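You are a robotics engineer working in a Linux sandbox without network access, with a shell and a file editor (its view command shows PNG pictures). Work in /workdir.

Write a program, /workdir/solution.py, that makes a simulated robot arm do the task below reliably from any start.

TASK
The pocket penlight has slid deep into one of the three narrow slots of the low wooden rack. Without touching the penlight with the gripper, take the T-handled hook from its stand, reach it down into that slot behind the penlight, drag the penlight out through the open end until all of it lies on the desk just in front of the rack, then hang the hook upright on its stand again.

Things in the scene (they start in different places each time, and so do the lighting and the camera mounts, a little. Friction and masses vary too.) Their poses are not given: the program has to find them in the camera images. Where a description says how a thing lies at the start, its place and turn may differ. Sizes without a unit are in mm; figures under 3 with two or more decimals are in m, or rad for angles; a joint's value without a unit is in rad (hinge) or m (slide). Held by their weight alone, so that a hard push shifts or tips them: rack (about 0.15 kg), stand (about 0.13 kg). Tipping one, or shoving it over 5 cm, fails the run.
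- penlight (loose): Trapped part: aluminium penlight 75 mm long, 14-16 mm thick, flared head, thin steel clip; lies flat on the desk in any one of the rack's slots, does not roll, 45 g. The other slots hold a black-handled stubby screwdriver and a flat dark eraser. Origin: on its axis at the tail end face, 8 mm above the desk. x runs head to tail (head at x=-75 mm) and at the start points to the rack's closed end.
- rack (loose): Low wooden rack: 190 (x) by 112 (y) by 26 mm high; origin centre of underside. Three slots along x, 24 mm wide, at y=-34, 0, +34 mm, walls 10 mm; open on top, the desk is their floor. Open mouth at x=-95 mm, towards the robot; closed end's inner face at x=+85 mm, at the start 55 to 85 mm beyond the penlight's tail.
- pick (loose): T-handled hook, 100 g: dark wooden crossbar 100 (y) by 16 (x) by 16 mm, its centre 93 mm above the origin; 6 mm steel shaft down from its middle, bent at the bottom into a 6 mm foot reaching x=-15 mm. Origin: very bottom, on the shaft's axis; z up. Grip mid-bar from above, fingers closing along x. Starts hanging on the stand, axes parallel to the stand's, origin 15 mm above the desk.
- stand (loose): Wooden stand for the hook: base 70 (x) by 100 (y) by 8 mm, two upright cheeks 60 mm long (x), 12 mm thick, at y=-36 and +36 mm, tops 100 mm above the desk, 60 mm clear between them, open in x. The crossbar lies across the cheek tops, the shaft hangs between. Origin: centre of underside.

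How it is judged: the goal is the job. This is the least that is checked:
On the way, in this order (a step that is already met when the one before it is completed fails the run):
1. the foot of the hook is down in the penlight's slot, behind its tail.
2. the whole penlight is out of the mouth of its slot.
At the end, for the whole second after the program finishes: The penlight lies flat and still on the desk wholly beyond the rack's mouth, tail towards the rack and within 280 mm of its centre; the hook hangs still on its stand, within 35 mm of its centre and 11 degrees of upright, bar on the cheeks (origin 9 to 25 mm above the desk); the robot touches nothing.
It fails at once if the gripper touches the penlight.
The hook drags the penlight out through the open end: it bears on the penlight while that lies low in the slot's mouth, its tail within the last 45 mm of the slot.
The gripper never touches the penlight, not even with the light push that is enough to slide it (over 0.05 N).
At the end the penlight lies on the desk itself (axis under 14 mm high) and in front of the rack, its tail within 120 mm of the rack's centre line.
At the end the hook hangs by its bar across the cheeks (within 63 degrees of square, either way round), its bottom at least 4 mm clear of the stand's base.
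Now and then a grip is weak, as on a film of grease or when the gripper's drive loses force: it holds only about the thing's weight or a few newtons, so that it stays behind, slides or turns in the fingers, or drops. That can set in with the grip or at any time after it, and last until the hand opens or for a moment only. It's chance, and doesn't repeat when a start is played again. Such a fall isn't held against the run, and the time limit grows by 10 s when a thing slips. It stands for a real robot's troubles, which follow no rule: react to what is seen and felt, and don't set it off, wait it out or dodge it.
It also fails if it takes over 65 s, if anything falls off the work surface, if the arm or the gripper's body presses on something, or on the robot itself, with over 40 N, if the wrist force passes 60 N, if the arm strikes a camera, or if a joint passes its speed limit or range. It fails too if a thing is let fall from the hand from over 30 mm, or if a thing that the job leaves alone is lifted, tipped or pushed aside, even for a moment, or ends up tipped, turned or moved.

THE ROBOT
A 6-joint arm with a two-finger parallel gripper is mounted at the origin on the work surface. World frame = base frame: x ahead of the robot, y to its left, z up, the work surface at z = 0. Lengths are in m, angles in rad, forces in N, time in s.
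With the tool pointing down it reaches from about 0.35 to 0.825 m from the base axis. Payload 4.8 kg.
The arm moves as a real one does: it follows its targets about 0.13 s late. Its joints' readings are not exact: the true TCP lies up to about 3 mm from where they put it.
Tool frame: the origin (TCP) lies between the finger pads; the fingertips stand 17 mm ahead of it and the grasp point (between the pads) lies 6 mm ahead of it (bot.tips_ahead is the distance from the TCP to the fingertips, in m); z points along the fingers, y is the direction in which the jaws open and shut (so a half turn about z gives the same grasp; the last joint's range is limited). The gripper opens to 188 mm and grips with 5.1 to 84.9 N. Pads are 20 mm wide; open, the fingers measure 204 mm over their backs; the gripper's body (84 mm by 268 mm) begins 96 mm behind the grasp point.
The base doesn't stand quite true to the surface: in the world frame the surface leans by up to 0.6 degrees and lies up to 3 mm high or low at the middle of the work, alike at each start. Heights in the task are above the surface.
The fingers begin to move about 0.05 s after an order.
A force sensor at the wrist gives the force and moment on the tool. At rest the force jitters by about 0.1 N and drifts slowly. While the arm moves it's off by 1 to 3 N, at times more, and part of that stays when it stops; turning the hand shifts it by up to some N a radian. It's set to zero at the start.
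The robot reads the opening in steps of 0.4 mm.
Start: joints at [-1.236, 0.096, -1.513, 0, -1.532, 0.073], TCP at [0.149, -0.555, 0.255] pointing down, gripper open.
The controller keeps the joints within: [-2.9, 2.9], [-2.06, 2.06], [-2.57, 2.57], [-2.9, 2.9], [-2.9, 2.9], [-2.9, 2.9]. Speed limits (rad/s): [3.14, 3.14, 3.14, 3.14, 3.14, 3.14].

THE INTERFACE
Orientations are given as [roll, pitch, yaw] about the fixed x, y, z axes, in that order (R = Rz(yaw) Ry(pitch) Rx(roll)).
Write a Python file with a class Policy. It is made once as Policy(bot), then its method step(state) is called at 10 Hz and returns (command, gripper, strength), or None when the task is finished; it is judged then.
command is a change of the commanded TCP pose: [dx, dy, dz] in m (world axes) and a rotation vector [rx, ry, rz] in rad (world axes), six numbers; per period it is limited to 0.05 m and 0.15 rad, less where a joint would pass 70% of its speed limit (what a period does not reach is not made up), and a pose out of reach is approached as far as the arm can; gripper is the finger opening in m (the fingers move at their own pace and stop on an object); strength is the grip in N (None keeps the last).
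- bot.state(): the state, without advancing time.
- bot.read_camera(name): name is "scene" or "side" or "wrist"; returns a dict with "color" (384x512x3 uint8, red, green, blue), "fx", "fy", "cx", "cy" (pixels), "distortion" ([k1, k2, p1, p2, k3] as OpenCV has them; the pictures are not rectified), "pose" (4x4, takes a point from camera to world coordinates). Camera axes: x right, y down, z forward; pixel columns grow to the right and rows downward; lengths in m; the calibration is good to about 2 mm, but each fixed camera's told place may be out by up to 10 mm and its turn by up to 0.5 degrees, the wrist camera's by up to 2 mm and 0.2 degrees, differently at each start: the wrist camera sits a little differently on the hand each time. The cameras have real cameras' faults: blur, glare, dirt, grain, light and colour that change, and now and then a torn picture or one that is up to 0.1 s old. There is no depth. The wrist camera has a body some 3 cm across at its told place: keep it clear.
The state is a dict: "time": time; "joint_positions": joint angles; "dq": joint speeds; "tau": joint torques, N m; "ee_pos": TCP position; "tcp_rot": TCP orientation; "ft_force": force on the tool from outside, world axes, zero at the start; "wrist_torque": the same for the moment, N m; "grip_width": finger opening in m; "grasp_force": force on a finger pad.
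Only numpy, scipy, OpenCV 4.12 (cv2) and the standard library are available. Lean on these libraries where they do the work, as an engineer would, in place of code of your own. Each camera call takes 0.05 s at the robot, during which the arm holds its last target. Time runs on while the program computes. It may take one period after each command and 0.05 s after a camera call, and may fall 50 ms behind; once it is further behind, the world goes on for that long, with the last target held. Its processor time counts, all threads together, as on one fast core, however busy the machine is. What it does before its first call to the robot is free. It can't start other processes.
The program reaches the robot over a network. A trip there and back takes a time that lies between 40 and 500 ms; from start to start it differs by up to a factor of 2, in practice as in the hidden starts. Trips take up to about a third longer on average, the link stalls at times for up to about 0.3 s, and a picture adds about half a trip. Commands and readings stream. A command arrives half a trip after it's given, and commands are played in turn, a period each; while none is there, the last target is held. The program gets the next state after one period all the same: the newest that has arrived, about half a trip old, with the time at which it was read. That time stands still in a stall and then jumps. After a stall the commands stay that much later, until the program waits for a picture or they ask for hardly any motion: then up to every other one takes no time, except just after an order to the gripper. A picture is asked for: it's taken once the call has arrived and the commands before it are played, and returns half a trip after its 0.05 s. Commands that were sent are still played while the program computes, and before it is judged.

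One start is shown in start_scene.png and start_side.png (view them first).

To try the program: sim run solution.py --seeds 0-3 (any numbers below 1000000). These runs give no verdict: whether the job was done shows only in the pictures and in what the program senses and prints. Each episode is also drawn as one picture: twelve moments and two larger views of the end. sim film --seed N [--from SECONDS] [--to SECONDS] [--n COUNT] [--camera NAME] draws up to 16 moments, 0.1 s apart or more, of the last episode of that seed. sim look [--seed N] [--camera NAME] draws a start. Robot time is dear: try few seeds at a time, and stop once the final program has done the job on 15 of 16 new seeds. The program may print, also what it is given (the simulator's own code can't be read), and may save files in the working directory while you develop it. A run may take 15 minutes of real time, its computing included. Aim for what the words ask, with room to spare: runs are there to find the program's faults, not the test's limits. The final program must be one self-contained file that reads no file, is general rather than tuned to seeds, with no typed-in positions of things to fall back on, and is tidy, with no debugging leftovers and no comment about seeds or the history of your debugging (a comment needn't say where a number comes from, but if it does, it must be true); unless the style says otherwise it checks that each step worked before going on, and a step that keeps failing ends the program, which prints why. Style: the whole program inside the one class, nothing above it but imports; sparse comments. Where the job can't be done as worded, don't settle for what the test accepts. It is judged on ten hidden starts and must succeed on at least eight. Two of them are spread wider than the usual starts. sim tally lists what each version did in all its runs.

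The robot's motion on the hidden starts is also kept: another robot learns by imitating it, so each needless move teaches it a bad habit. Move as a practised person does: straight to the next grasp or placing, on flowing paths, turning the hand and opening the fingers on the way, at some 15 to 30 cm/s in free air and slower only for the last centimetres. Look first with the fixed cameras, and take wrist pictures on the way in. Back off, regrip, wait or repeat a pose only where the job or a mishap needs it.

```bash
cd /workdir; ls -la; sim --help; nproc; python3 -V
```

View /workdir/start_scene.png

View /workdir/start_side.png

```text
total 720
drwxr-xr-x  3 agent agent   4096 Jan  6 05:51 .
drwxr-xr-x 23 root  root    4096 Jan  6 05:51 ..
drwxr-xr-x  2 agent agent   4096 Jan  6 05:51 pics
-rw-r--r--  1 agent agent 238642 Jan  1  1970 start_scene.png
-rw-r--r--  1 agent agent 482362 Jan  1  1970 start_side.png
usage: sim [-h] {run,look,film,tally} ...

positional arguments:
  {run,look,film,tally}

options:
  -h, --help            show this help message and exit
4
Python 3.13.15
```

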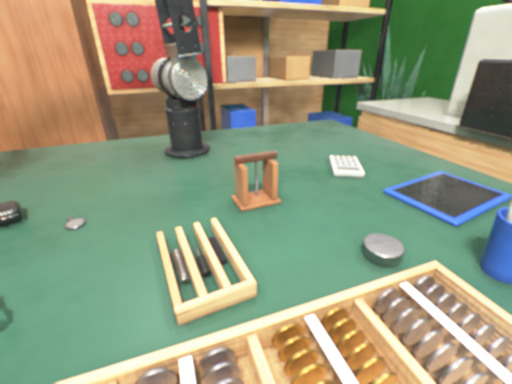

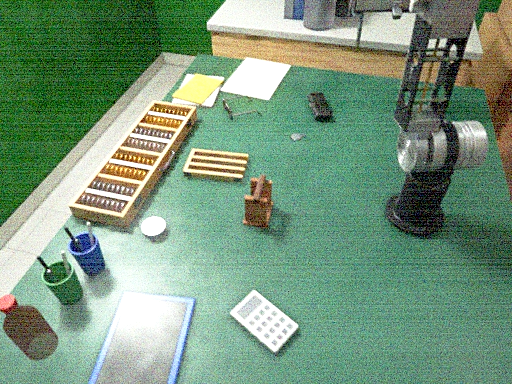

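```bash
cd /workdir; for c in run look film tally; do sim $c --help; done; ls pics; python3 -c "import scipy,numpy,cv2;print(scipy.__version__,numpy.__version__,cv2.__version__)"; python3 -c "import matplotlib"; for s in 1 2 3; do sim look --seed $s; done
```

```text
usage: sim run [-h] [--seeds SEEDS] [--film] program

positional arguments:
  program

options:
  -h, --help     show this help message and exit
  --seeds SEEDS
  --film
usage: sim look [-h] [--seed SEED] [--camera CAMERA]

options:
  -h, --help       show this help message and exit
  --seed SEED
  --camera CAMERA
usage: sim film [-h] [--seed SEED] [--from START] [--to STOP] [--n N]
                [--camera CAMERA]

options:
  -h, --help       show this help message and exit
  --seed SEED
  --from START
  --to STOP
  --n N
  --camera CAMERA
usage: sim tally [-h] [program]

positional arguments:
  program

options:
  -h, --help  show this help message and exit
1.16.1 2.3.5 4.12.0
picture: /workdir/pics/look_1.png
picture: /workdir/pics/look_2.png
picture: /workdir/pics/look_3.png
Traceback (most recent call last):
  File "<string>", line 1, in <module>
    import matplotlib
ModuleNotFoundError: No module named 'matplotlib'
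```

View /workdir/pics/look_1.png

View /workdir/pics/look_2.png

View /workdir/pics/look_3.png

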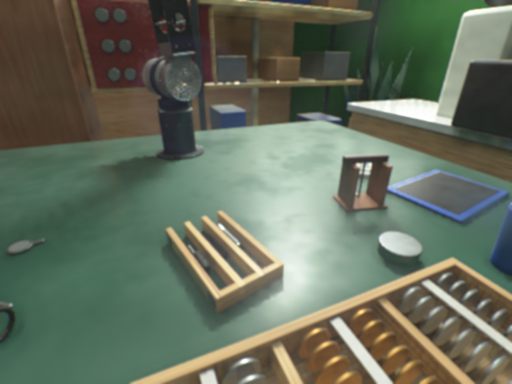

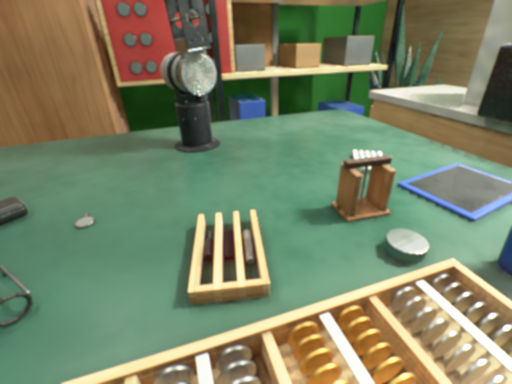

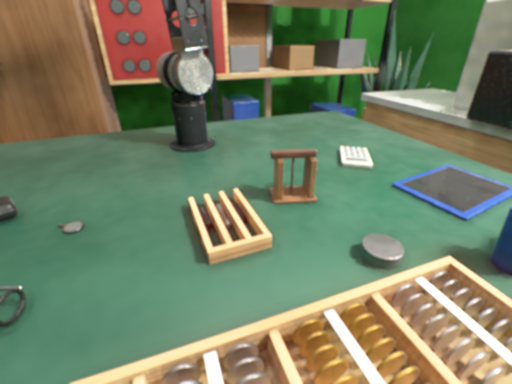

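```bash
cd /workdir; mkdir -p data; cat > probe.py <<'E'
import numpy as np, pickle, time
from scipy.spatial.transform import Rotation as R
class Policy:
    def __init__(s,bot):
        s.bot=bot; s.k=0; s.log=[]
        s.name='data/p_%d.pkl'%(time.time()*10)
        print(s.name, [a for a in dir(bot) if a[0]!='_'], bot.tips_ahead)
    def snap(s,n):
        c=s.bot.read_camera(n); st=s.bot.state(); s.log.append((n,c,st))
        print(n, st['time'], {k:np.round(v,4).tolist() for k,v in c.items() if k!='color'})
    def step(s,st):
        if s.k==0:
            print(st)
            for n in ['scene','side','wrist','scene','side']: s.snap(n)
        s.k+=1
        if s.k<=25:
            print(round(st['time'],3), np.round(st['ee_pos'],4), np.round(st['joint_positions'],2))
            return np.array([0.35/25,0.555/25,0.05/25,0,0,1.3/25]),0.08,None
        if s.k<32:
            print(round(st['time'],3), np.round(st['ee_pos'],4), np.round(st['joint_positions'],2))
            return np.zeros(6),0.08,None
        for n in ['wrist','scene','side']: s.snap(n)
        print(st)
        pickle.dump(s.log,open(s.name,'wb'))
        return None
E
sim run probe.py --seeds 0
```

```text
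seed 0: ran (5.47 s)
  peaks (forces smoothed over 0.04 s; joint_speed as a share of its limit): {'wrist_N': 6.51, 'joint_speed': 0.2}
  printed:
    data/p_17992147240.pkl ['MotionError', 'read_camera', 'state', 'tips_ahead'] 0.017
    {'time': 0.0, 'joint_positions': array([-1.23962364,  0.10126743, -1.5132672 ,  0.00463039, -1.5301598 ,
            0.07300684]), 'dq': array([ 1.72630558e-03, -8.45251379e-04, -2.42139157e-03, -1.14431925e-03,
           -2.15416391e-03, -6.09074049e-05]), 'tau': array([ 2.29150274e-01, -2.24313936e+01,  2.58165538e+01, -1.24690888e+00,
           -2.31925526e-01,  1.17870965e-02]), 'ee_pos': array([ 0.14861262, -0.55603915,  0.25233553]), 'tcp_rot': array([-3.13720528,  0.00343138, -1.31281824]), 'ft_force': array([0., 0., 0.]), 'wrist_torque': array([-9.09699287e-05, -1.27997596e-03,  7.74270770e-04]), 'grasp_force': 0.0, 'grip_width': 0.18828}
    scene 0.1083 {'fx': 267.8857, 'fy': 267.8857, 'cx': 258.9286, 'cy': 191.5, 'distortion': [-0.0212, 0.0, 0.0, 0.0, 0.0], 'pose': [[0.3464, 0.459, -0.8181, 0.9398], [0.9381, -0.1666, 0.3038, -0.0852], [0.0032, -0.8727, -0.4883, 0.3258], [0.0, 0.0, 0.0, 1.0]]}
    side 0.2417 {'fx': 407.28, 'fy': 407.28, 'cx': 253.74, 'cy': 197.18, 'distortion': [-0.0003, 0.0, 0.0, 0.0, 0.0], 'pose': [[-0.9529, -0.2302, 0.1976, 0.2453], [-0.3023, 0.665, -0.683, 0.8645], [0.0259, -0.7105, -0.7032, 0.8396], [0.0, 0.0, 0.0, 1.0]]}
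    wrist 0.375 {'fx': 313.336, 'fy': 312.96, 'cx': 255.58, 'cy': 191.188, 'distortion': [-0.054, 0.0618, 0.0, 0.0007, -0.0205], 'pose': [[-0.967, -0.2481, -0.0576, 0.1787], [-0.2546, 0.9376, 0.2367, -0.6268], [-0.0047, 0.2435, -0.9699, 0.4377], [0.0, 0.0, 0.0, 1.0]]}
    scene 0.5 {'fx': 267.8857, 'fy': 267.8857, 'cx': 258.9286, 'cy': 191.5, 'distortion': [-0.0212, 0.0, 0.0, 0.0, 0.0], 'pose': [[0.3464, 0.459, -0.8181, 0.9398], [0.9381, -0.1666, 0.3038, -0.0852], [0.0032, -0.8727, -0.4883, 0.3258], [0.0, 0.0, 0.0, 1.0]]}
    side 0.6333 {'fx': 407.28, 'fy': 407.28, 'cx': 253.74, 'cy': 197.18, 'distortion': [-0.0003, 0.0, 0.0, 0.0, 0.0], 'pose': [[-0.9529, -0.2302, 0.1976, 0.2453], [-0.3023, 0.665, -0.683, 0.8645], [0.0259, -0.7105, -0.7032, 0.8396], [0.0, 0.0, 0.0, 1.0]]}
    0.0 [ 0.1486 -0.556   0.2523] [-1.24  0.1  -1.51  0.   -1.53  0.07]
    0.725 [ 0.1486 -0.5561  0.2524] [-1.24  0.1  -1.51  0.   -1.53  0.07]
    0.833 [ 0.1535 -0.55    0.2543] [-1.23  0.09 -1.53  0.   -1.53  0.07]
    0.933 [ 0.1663 -0.5315  0.2576] [-1.19  0.05 -1.56  0.   -1.53  0.06]
    1.033 [ 0.1805 -0.51    0.2601] [-1.16  0.   -1.6   0.   -1.53  0.05]
    1.133 [ 0.1948 -0.4878  0.2624] [-1.11 -0.04 -1.64  0.   -1.54  0.04]
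    1.233 [ 0.209  -0.4656  0.2646] [-1.07 -0.08 -1.67  0.   -1.54  0.03]
    1.333 [ 0.2232 -0.4432  0.2667] [-1.02 -0.11 -1.7   0.   -1.55  0.02]
    1.433 [ 0.2374 -0.4209  0.2688] [-0.97 -0.15 -1.73  0.   -1.56  0.02]
    1.533 [ 0.2515 -0.3986  0.2709] [-0.92 -0.18 -1.75  0.   -1.56  0.02]
    1.633 [ 0.2656 -0.3762  0.273 ] [-0.87 -0.21 -1.77  0.   -1.57  0.02]
    1.733 [ 0.2797 -0.3538  0.2751] [-0.81 -0.23 -1.79  0.   -1.58  0.02]
    1.833 [ 0.2937 -0.3314  0.2771] [-0.75 -0.25 -1.8   0.   -1.59  0.03]
    1.933 [ 0.3077 -0.309   0.2792] [-0.69 -0.27 -1.81  0.   -1.6   0.04]
    2.033 [ 0.3217 -0.2866  0.2812] [-0.63 -0.29 -1.82  0.   -1.6   0.05]
    2.133 [ 0.3355 -0.2642  0.2833] [-0.57 -0.29 -1.82  0.   -1.61  0.06]
    2.233 [ 0.3494 -0.2418  0.2852] [-0.51 -0.3  -1.82  0.   -1.61  0.07]
    2.333 [ 0.3624 -0.219   0.2854] [-0.45 -0.3  -1.82  0.   -1.62  0.08]
    2.433 [ 0.375  -0.1963  0.2873] [-0.39 -0.3  -1.82  0.   -1.62  0.09]
    2.525 [ 0.3866 -0.1756  0.2898] [-0.33 -0.29 -1.81  0.   -1.63  0.09]
    2.633 [ 0.4016 -0.1517  0.2921] [-0.27 -0.28 -1.8   0.   -1.63  0.1 ]
    2.733 [ 0.4155 -0.1296  0.2941] [-0.21 -0.27 -1.78  0.   -1.63  0.11]
    2.833 [ 0.4295 -0.1076  0.2962] [-0.15 -0.25 -1.76  0.   -1.63  0.11]
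    2.933 [ 0.4434 -0.0856  0.2982] [-0.1  -0.22 -1.74  0.   -1.63  0.11]
    3.033 [ 0.4573 -0.0635  0.3002] [-0.05 -0.19 -1.71  0.   -1.63  0.11]
    3.133 [ 0.4713 -0.0415  0.3022] [-0.   -0.16 -1.68  0.   -1.63  0.11]
    3.233 [ 0.4855 -0.0195  0.3042] [ 0.04 -0.13 -1.65  0.   -1.63  0.1 ]
    3.333 [ 4.964e-01 -4.000e-04  3.049e-01] [ 0.08 -0.11 -1.63  0.01 -1.62  0.09]
    3.425 [ 0.4984 -0.0005  0.3054] [ 0.08 -0.1  -1.62  0.   -1.62  0.09]
    3.525 [0.4987 0.     0.3055] [ 0.08 -0.1  -1.62  0.   -1.62  0.09]
    3.633 [ 4.988e-01 -3.000e-04  3.055e-01] [ 0.08 -0.1  -1.62  0.   -1.62  0.09]
    wrist 3.875 {'fx': 313.336, 'fy': 312.96, 'cx': 255.58, 'cy': 191.188, 'distortion': [-0.054, 0.0618, 0.0, 0.0007, -0.0205], 'pose': [[-0.0092, -0.9707, -0.24, 0.5743], [-1.0, 0.0087, 0.0031, 0.0106], [-0.001, 0.24, -0.9708, 0.4911], [0.0, 0.0, 0.0, 1.0]]}
    scene 4.0083 {'fx': 267.8857, 'fy': 267.8857, 'cx': 258.9286, 'cy': 191.5, 'distortion': [-0.0212, 0.0, 0.0, 0.0, 0.0], 'pose': [[0.3464, 0.459, -0.8181, 0.9398], [0.9381, -0.1666, 0.3038, -0.0852], [0.0032, -0.8727, -0.4883, 0.3258], [0.0, 0.0, 0.0, 1.0]]}
    side 4.1417 {'fx': 407.28, 'fy': 407.28, 'cx': 253.74, 'cy': 197.18, 'distortion': [-0.0003, 0.0, 0.0, 0.0, 0.0], 'pose': [[-0.9529, -0.2302, 0.1976, 0.2453], [-0.3023, 0.665, -0.683, 0.8645], [0.0259, -0.7105, -0.7032, 0.8396], [0.0, 0.0, 0.0, 1.0]]}
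    {'time': 3.7333, 'joint_positions': array([ 8.26637631e-02, -1.01215263e-01, -1.61701801e+00,  7.61536002e-04,
           -1.62521118e+00,  9.11379928e-02]), 'dq': array([ 3.31040064e-03,  2.01985972e-06,  2.07527882e-03, -4.66402788e-03,
           -7.01209633e-04,  4.28104564e-03]), 'tau': array([ 4.40250909, -5.76419563, 25.88121582, -2.04230223, -0.71779549,
            0.15704065]), 'ee_pos': array([ 4.98811271e-01, -4.37011345e-04,  3.05503811e-01]), 'tcp_rot': array([-3.14078275e+00, -5.07126765e-04, -8.43279656e-03]), 'ft_force': array([-0.84749379, -0.23893122, -0.16050632]), 'wrist_torque': array([0.01722567, 0.01557632, 0.00087857]), 'grasp_force': 0.0, 'grip_width': 0.07992}
seed 0 drawn, picture: /workdir/pics/film_1_0.png
1 run
```

```bash
cd /workdir; cat > v.py <<'E'
import pickle,sys,cv2,numpy as np
L=pickle.load(open(sys.argv[1],'rb'))
ims=[cv2.resize(L[int(i)][1]['color'][:,:,::-1],None,fx=1.6,fy=1.6,interpolation=cv2.INTER_CUBIC) for i in sys.argv[2:]]
if len(ims)%2: ims.append(ims[0]*0)
cv2.imwrite('v.png',np.vstack([np.hstack(ims[i:i+2]) for i in range(0,len(ims),2)]))
E
python3 v.py data/p_*.pkl 2 5 6 7
```

View /workdir/v.png

View /workdir/pics/film_1_0.png

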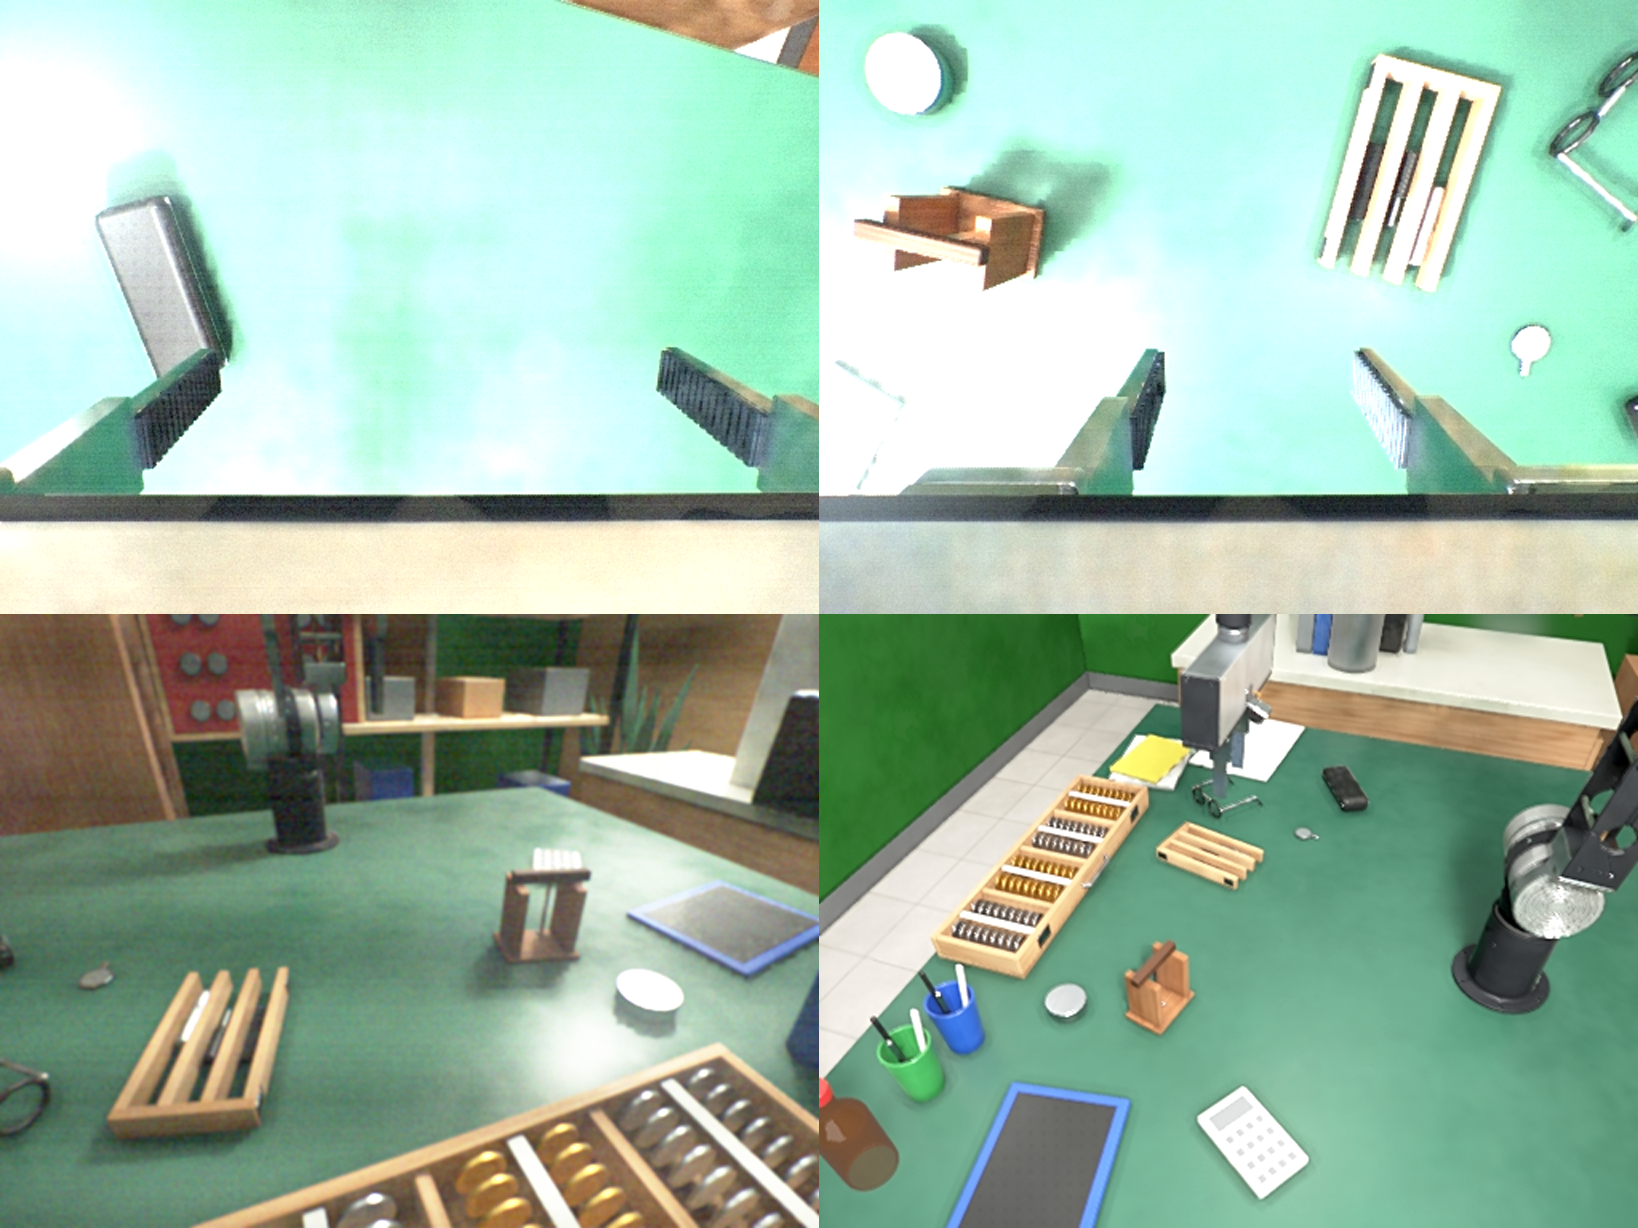

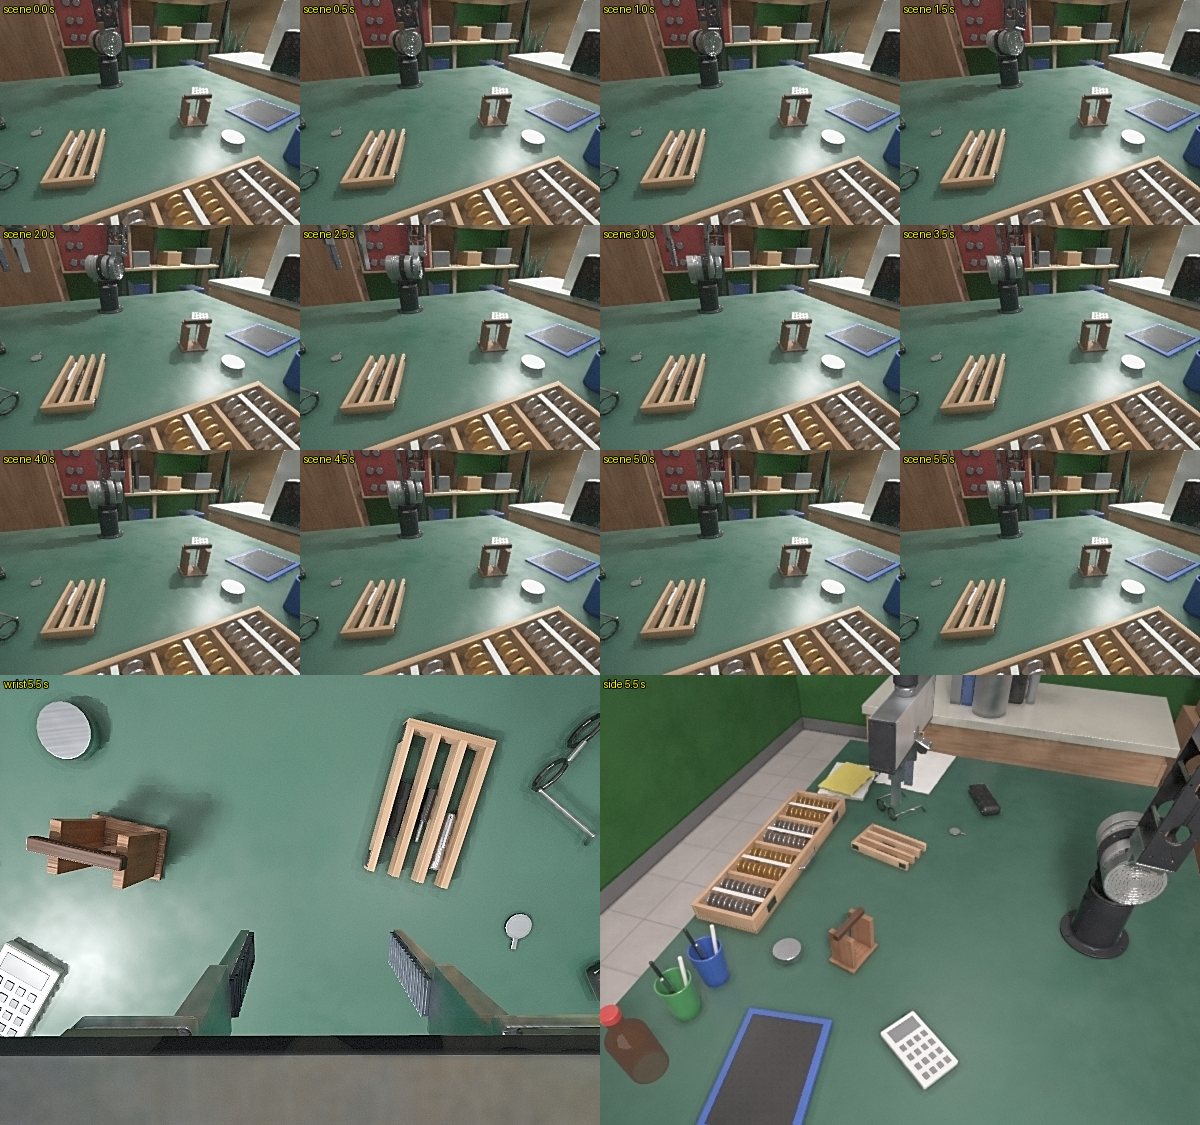

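```bash
cd /workdir; cat > probe2.py <<'E'
import numpy as np, pickle, time
class Policy:
    def __init__(s,bot):
        s.bot=bot
    def step(s,st):
        L=[]
        for n in ['scene','side']:
            c=s.bot.read_camera(n); L.append((n,c,s.bot.state()))
        name='data/f_%d.pkl'%(time.time_ns()//1000)
        pickle.dump(L,open(name,'wb')); print(name,[l[2]['time'] for l in L], L[0][1]['pose'][:3,3].round(3), L[1][1]['pose'][:3,3].round(3))
        return None
E
sim run probe2.py --seeds 1-20 | grep -E "data|ran"; python3 - <<'E'
import glob,pickle,cv2,numpy as np
F=sorted(glob.glob('/workdir/data/f_*'))
for k,n in enumerate(['scene','side']):
    ims=[cv2.resize(pickle.load(open(f,'rb'))[k][1]['color'][:,:,::-1],None,fx=.75,fy=.75,interpolation=cv2.INTER_AREA) for f in F]
    cv2.imwrite(f'/workdir/v{k}.png',np.vstack([np.hstack(ims[i:i+5]) for i in range(0,20,5)]))
E
```

View /workdir/v0.png

View /workdir/v1.png

```text
seed 1: ran (1.64 s)
    data/f_1799214823887532.pkl [0.125, 0.3] [ 0.944 -0.105  0.284] [0.245 0.878 0.854]
seed 2: ran (1.57 s)
    data/f_1799214823663102.pkl [0.1083, 0.2417] [ 0.958 -0.076  0.307] [0.243 0.885 0.877]
seed 3: ran (1.55 s)
    data/f_1799214823942684.pkl [0.1, 0.225] [ 0.958 -0.09   0.309] [0.225 0.892 0.842]
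seed 4: ran (1.65 s)
    data/f_1799214825808340.pkl [0.1333, 0.3083] [ 0.955 -0.066  0.312] [0.261 0.85  0.869]
seed 5: ran (1.62 s)
    data/f_1799214829500543.pkl [0.125, 0.2917] [ 0.948 -0.095  0.31 ] [0.226 0.875 0.862]
seed 6: ran (1.57 s)
    data/f_1799214829894270.pkl [0.1083, 0.2333] [ 0.942 -0.088  0.318] [0.244 0.869 0.856]
seed 7: ran (1.65 s)
    data/f_1799214830151938.pkl [0.1333, 0.3083] [ 0.933 -0.099  0.284] [0.226 0.862 0.863]
seed 8: ran (1.56 s)
    data/f_1799214832633400.pkl [0.1083, 0.2333] [ 0.975 -0.084  0.283] [0.259 0.864 0.881]
seed 9: ran (1.57 s)
    data/f_1799214835749153.pkl [0.1167, 0.2417] [ 0.945 -0.076  0.297] [0.258 0.882 0.861]
seed 10: ran (1.6 s)
    data/f_1799214835699937.pkl [0.1167, 0.2667] [ 0.943 -0.077  0.309] [0.262 0.887 0.881]
seed 11: ran (1.61 s)
    data/f_1799214835821007.pkl [0.125, 0.275] [ 0.934 -0.068  0.308] [0.254 0.862 0.886]
seed 12: ran (1.57 s)
    data/f_1799214838872715.pkl [0.1083, 0.2417] [ 0.945 -0.076  0.317] [0.227 0.886 0.875]
seed 13: ran (1.6 s)
    data/f_1799214841681555.pkl [0.125, 0.2667] [ 0.962 -0.081  0.313] [0.232 0.871 0.874]
seed 14: ran (1.65 s)
    data/f_1799214841723339.pkl [0.1333, 0.3083] [ 0.957 -0.092  0.302] [0.236 0.862 0.858]
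seed 15: ran (1.58 s)
    data/f_1799214841769123.pkl [0.1167, 0.25] [ 0.94  -0.109  0.293] [0.24  0.878 0.871]
seed 16: ran (1.62 s)
    data/f_1799214845443285.pkl [0.125, 0.2833] [ 0.965 -0.085  0.292] [0.263 0.852 0.848]
seed 17: ran (1.64 s)
    data/f_1799214848083686.pkl [0.1333, 0.3083] [ 0.955 -0.096  0.309] [0.238 0.857 0.846]
seed 18: ran (1.55 s)
    data/f_1799214847709091.pkl [0.1083, 0.225] [ 0.952 -0.08   0.287] [0.233 0.877 0.876]
seed 19: ran (1.62 s)
    data/f_1799214847840421.pkl [0.125, 0.2833] [ 0.967 -0.087  0.298] [0.245 0.865 0.866]
seed 20: ran (1.56 s)
    data/f_1799214851287903.pkl [0.1083, 0.2333] [ 0.951 -0.099  0.326] [0.234 0.855 0.851]
```

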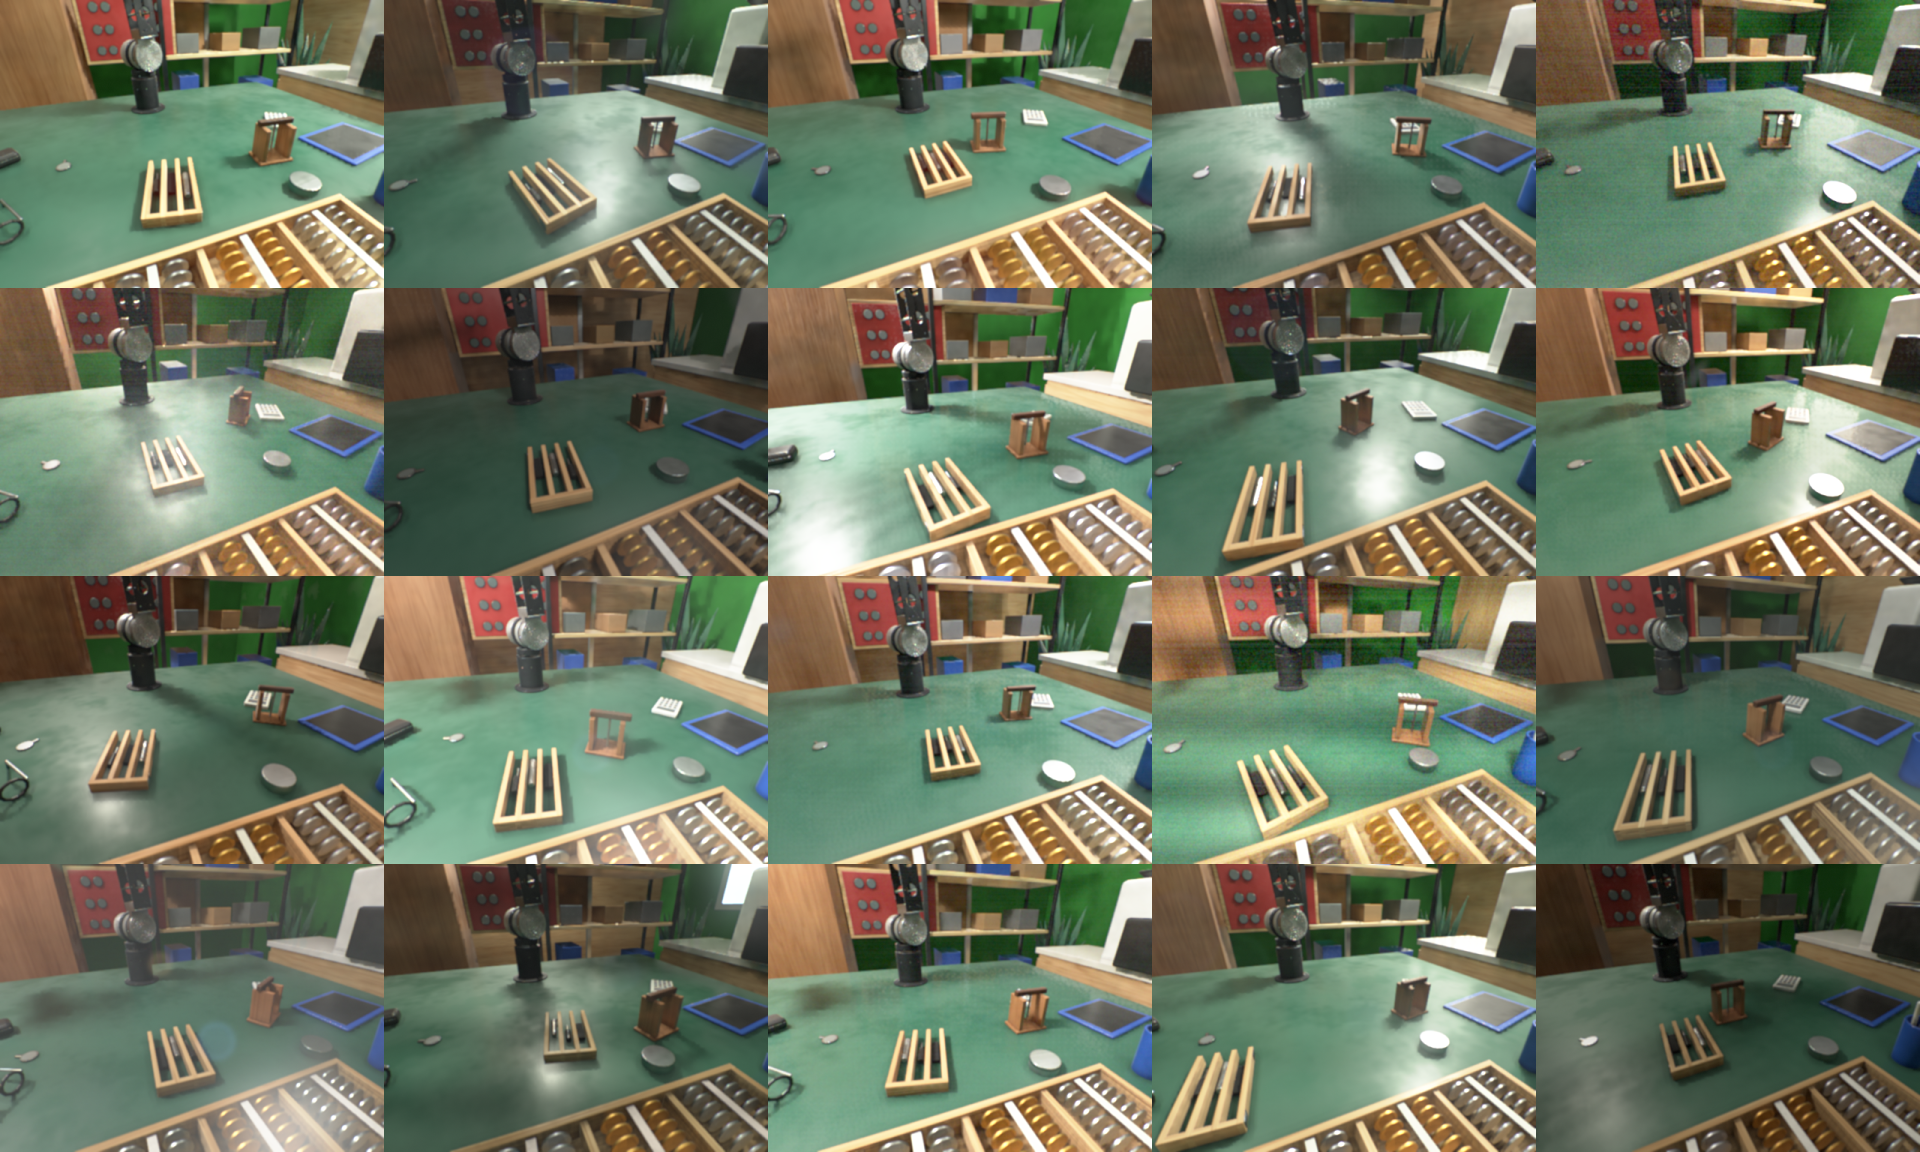

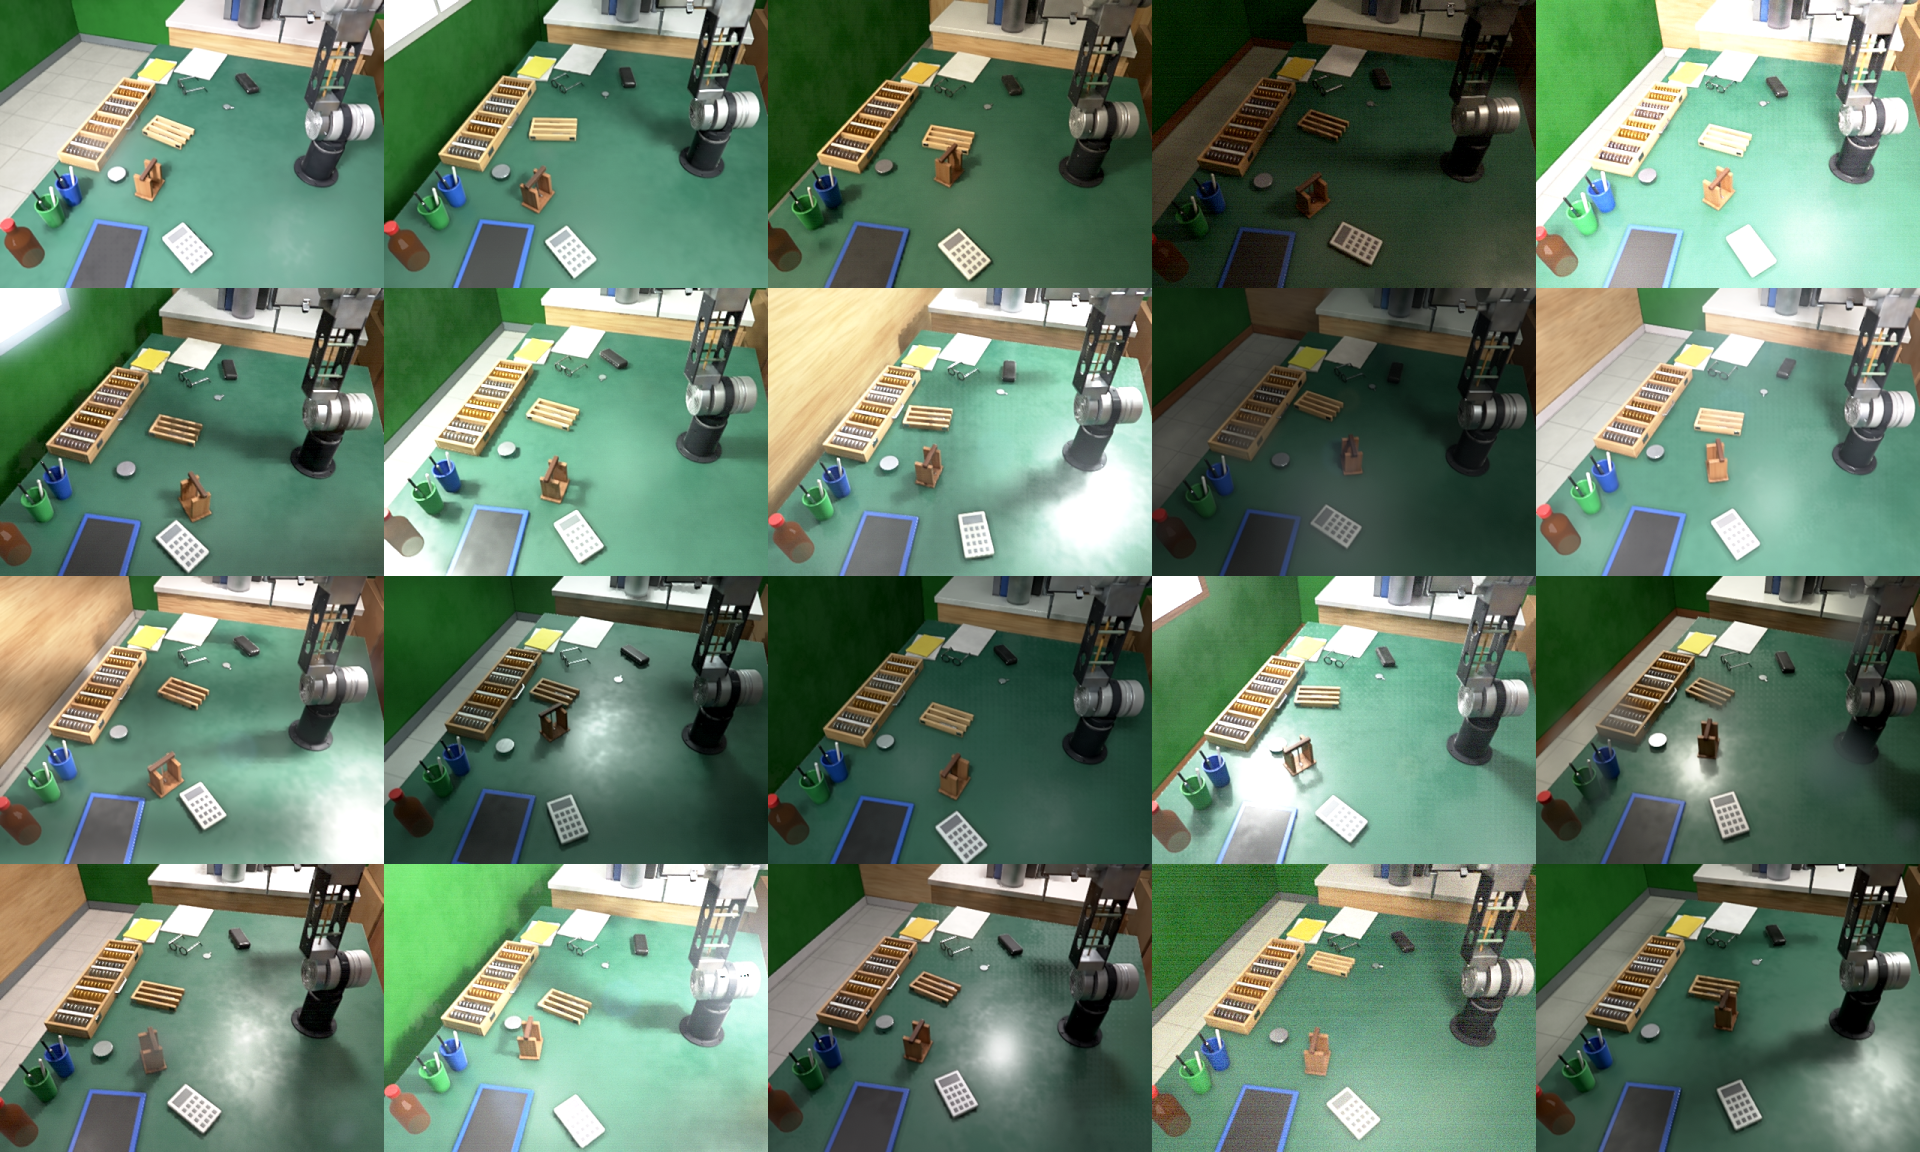

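```bash
cd /workdir; cat > vis.py <<'E'
import itertools
import cv2
import numpy as np
from scipy.optimize import least_squares
from scipy.spatial.transform import Rotation


class Vision:
    RACK = 1e-3 * np.array([[[-95, y - 5, 0], [95, y + 5, 26]] for y in (-51, -17, 17, 51)]
                           + [[[85, -56, 0], [95, 56, 26]]])
    STAND = 1e-3 * np.array([[[-35, -50, 0], [35, 50, 8]]]
                            + [[[-30, y - 6, 0], [30, y + 6, 100]] for y in (-36, 36)])
    BAR = 1e-3 * np.array([[[-8, -50, -8], [8, 50, 8]]])
    HUNG = np.concatenate([STAND, BAR + [0, 0, 0.108]])

    @staticmethod
    def frame(pos, yaw=0.0):
        c, s = np.cos(yaw), np.sin(yaw)
        return np.array([[c, -s, 0, pos[0]], [s, c, 0, pos[1]], [0, 0, 1, pos[2]], [0, 0, 0, 1.0]])

    @staticmethod
    def apply(T, points):
        return np.asarray(points) @ T[:3, :3].T + T[:3, 3]

    @staticmethod
    def yaw_of(T):
        return np.arctan2(T[1, 0], T[0, 0])

    def develop(self, raw):
        K = np.array([[raw["fx"], 0, raw["cx"]], [0, raw["fy"], raw["cy"]], [0, 0, 1]])
        rgb = cv2.undistort(raw["color"], K, np.array(raw["distortion"], float)).astype(np.float32)
        rgb = cv2.GaussianBlur(rgb, (0, 0), 0.8)
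        r, g, b = cv2.split(rgb)
        pose = np.array(raw["pose"], float)
        return {"rgb": rgb, "wood": (r - 0.75 * g - 0.25 * b) / (r + g + 20), "pose": pose, "K": K,
                "eye": pose[:3, 3], "P": K @ np.linalg.inv(pose)[:3]}

    def project(self, view, points):
        p = self.apply(view["P"], points)
        return p[..., :2] / p[..., 2:]

    @staticmethod
    def top_view(view, image, corner, size, cell):
        grid = np.array([[cell, 0, corner[0]], [0, cell, corner[1]], [0, 0, corner[2]], [0, 0, 1]])
        return cv2.warpPerspective(image, view["P"] @ grid, size, flags=cv2.INTER_LINEAR | cv2.WARP_INVERSE_MAP,
                                   borderMode=cv2.BORDER_REPLICATE)

    def locate(self, views, boxes, level, yaws):
        cell, corner, size = 0.004, np.array([0.0, -0.7, level]), (270, 350)
        maps = [self.top_view(v, np.clip(v["wood"], -0.06, 0.08), corner, size, cell) for v in views]
        both = np.minimum.reduce([cv2.GaussianBlur(m, (0, 0), 2) for m in maps])
        blob = cv2.GaussianBlur(both, (0, 0), 7) - cv2.GaussianBlur(both, (0, 0), 20)
        rows, cols = np.nonzero(blob == cv2.dilate(blob, np.ones((21, 21))))
        spots = corner[:2] + cell * np.c_[cols, rows]
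        reach = np.linalg.norm(spots, axis=1)
        order = [i for i in np.argsort(-blob[rows, cols]) if 0.3 < reach[i] < 0.82][:4]
        vertices = np.array([list(itertools.product(*b.T)) for b in boxes])
        half, slack, found = 36, 10, []
        for i in order:
            origin = np.r_[spots[i] - cell * (half + slack), level]
            patches = [self.top_view(v, np.clip(v["wood"], -0.06, 0.08), origin, (2 * (half + slack) + 1,) * 2, cell) for v in views]
            for yaw in yaws + np.arctan2(spots[i, 1], spots[i, 0]):
                world = self.apply(self.frame([*spots[i], 0], yaw), vertices)
                scores = []
                for view, patch in zip(views, patches):
                    ray = world - view["eye"]
                    flat = view["eye"][:2] + ray[..., :2] * (level - view["eye"][2]) / ray[..., 2:]
                    shape = np.zeros((2 * half + 1,) * 2, np.uint8)
                    for box in np.int32(16 * ((flat - spots[i]) / cell + half)):
                        cv2.fillConvexPoly(shape, cv2.convexHull(box), 255, cv2.LINE_AA, 4)
                    scores.append(cv2.matchTemplate(patch, np.float32(shape), cv2.TM_CCOEFF_NORMED))
                total = np.mean([0.2 * s + 0.8 * cv2.dilate(s, np.ones((5, 5))) for s in scores], axis=0)
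                _, best, _, at = cv2.minMaxLoc(total)
                found.append((best, self.frame([*(spots[i] + cell * (np.array(at) - slack)), 0], yaw)))
        return max(found, key=lambda f: f[0])

    @staticmethod
    def hits(boxes, eye, points, beyond=1.0):
        ray = (points - eye)[:, None, None] + 1e-12
        t = (boxes[None] - eye) / ray
        near, far = t.min(2).max(2), t.max(2).min(2)
        return ((near < far) & (near < beyond) & (far > 0)).any(1)

    def edges(self, boxes, step=0.004):
        points, along = [], []
        for box, axis in itertools.product(boxes, range(3)):
            u, v = np.eye(3)[[axis - 1, axis - 2]]
            count = max(int((box[1, axis] - box[0, axis]) / step), 2)
            ticks = np.linspace(*box[:, axis], 2 * count + 1)[1::2]
            for a, b in itertools.product(box, box):
                line = a * u + b * v + np.outer(ticks, np.eye(3)[axis])
                probes = line[:, None] + 1e-4 * np.array([u + v, u - v, v - u, -u - v])
                solid = ((probes[:, :, None] > boxes[:, 0]) & (probes[:, :, None] < boxes[:, 1])).all(3).any(2)
                line = line[solid.sum(1) == 1]
                points.append(line)
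                along.append(np.tile(np.eye(3)[axis], (len(line), 1)))
        return np.concatenate(points), np.concatenate(along)
E
cat > t1.py <<'E'
import glob,pickle,cv2,numpy as np,time
from vis import *
cv2.setNumThreads(1)
V=Vision(); out=[]
def draw(im,v,boxes,T,col,s=1):
    p,a=V.edges(boxes,0.003); eye=V.apply(np.linalg.inv(T),v['eye'])
    p=p[~V.hits(boxes+np.array([[2e-4]*3,[-2e-4]*3]),eye,p)]
    for u in V.project(v,V.apply(T,p)): cv2.circle(im,tuple(np.int32((u+.5)*s)),0,col,-1)
for f in sorted(glob.glob('data/f_*')):
    L=pickle.load(open(f,'rb')); t=time.process_time()
    vs=[V.develop(l[1]) for l in L]
    a,R=V.locate(vs,V.RACK,0.018,np.radians(np.arange(-60,61,6)))
    b,S=V.locate(vs,V.HUNG,0.05,np.radians(np.arange(-90,90,9)))
    print(f'{time.process_time()-t:.2f} rack {a:.2f}',R[:2,3].round(3),round(np.degrees(V.yaw_of(R))),f'stand {b:.2f}',S[:2,3].round(3),round(np.degrees(V.yaw_of(S))))
    ims=[]
    for v in vs:
        im=np.uint8(v['rgb'][:,:,::-1]).copy(); draw(im,v,V.RACK,R,(255,0,0)); draw(im,v,V.HUNG,S,(255,255,0)); ims.append(im)
    out.append(np.hstack([ims[0][120:380,40:420],ims[1][100:360,140:340]]))
cv2.imwrite('v.png',np.vstack([np.hstack(out[i:i+4]) for i in range(0,20,4)]))
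E
python3 t1.py
```

View /workdir/v.png

```text
0.30 rack 0.85 [ 0.612 -0.016] -13 stand 0.90 [0.572 0.276] -10
0.28 rack 0.91 [ 0.596 -0.024] 15 stand 0.89 [0.536 0.32 ] -21
0.28 rack 0.81 [ 0.528 -0.012] -1 stand 0.72 [0.464 0.172] -20
0.29 rack 0.93 [ 0.568 -0.076] -13 stand 0.87 [0.488 0.304] -35
0.29 rack 0.92 [ 0.5   -0.016] -8 stand 0.87 [0.436 0.264] -28
0.28 rack 0.90 [0.536 0.008] 2 stand 0.90 [0.368 0.32 ] 50
0.28 rack 0.92 [ 0.576 -0.016] -8 stand 0.93 [0.46  0.324] 9
0.29 rack 0.75 [ 0.62  -0.032] 11 stand 0.92 [0.536 0.248] -1
0.28 rack 0.77 [ 0.636 -0.104] -10 stand 0.94 [0.416 0.172] 22
0.32 rack 0.86 [ 0.54  -0.008] 11 stand 0.86 [0.472 0.24 ] 24
0.34 rack 0.93 [ 0.54 -0.1 ] -11 stand 0.83 [0.472 0.336] -39
0.28 rack 0.78 [ 0.628 -0.072] -7 stand 0.76 [0.564 0.128] -35
0.31 rack 0.92 [0.536 0.028] -9 stand 0.89 [0.408 0.312] -13
0.31 rack 0.76 [ 0.64  -0.104] 14 stand 0.78 [0.58  0.252] -43
0.35 rack 0.85 [ 0.616 -0.104] -11 stand 0.92 [0.52  0.188] 11
0.33 rack 0.92 [ 0.62  -0.004] -6 stand 0.93 [0.54  0.292] 30
0.33 rack 0.84 [0.54  0.032] -14 stand 0.90 [0.584 0.272] 17
0.30 rack 0.93 [ 0.6   -0.052] -12 stand 0.92 [0.548 0.268] -1
0.28 rack 0.83 [ 0.624 -0.224] -3 stand 0.91 [0.492 0.3  ] 15
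0.30 rack 0.76 [ 0.552 -0.04 ] 2 stand 0.72 [0.46  0.104] -1
```

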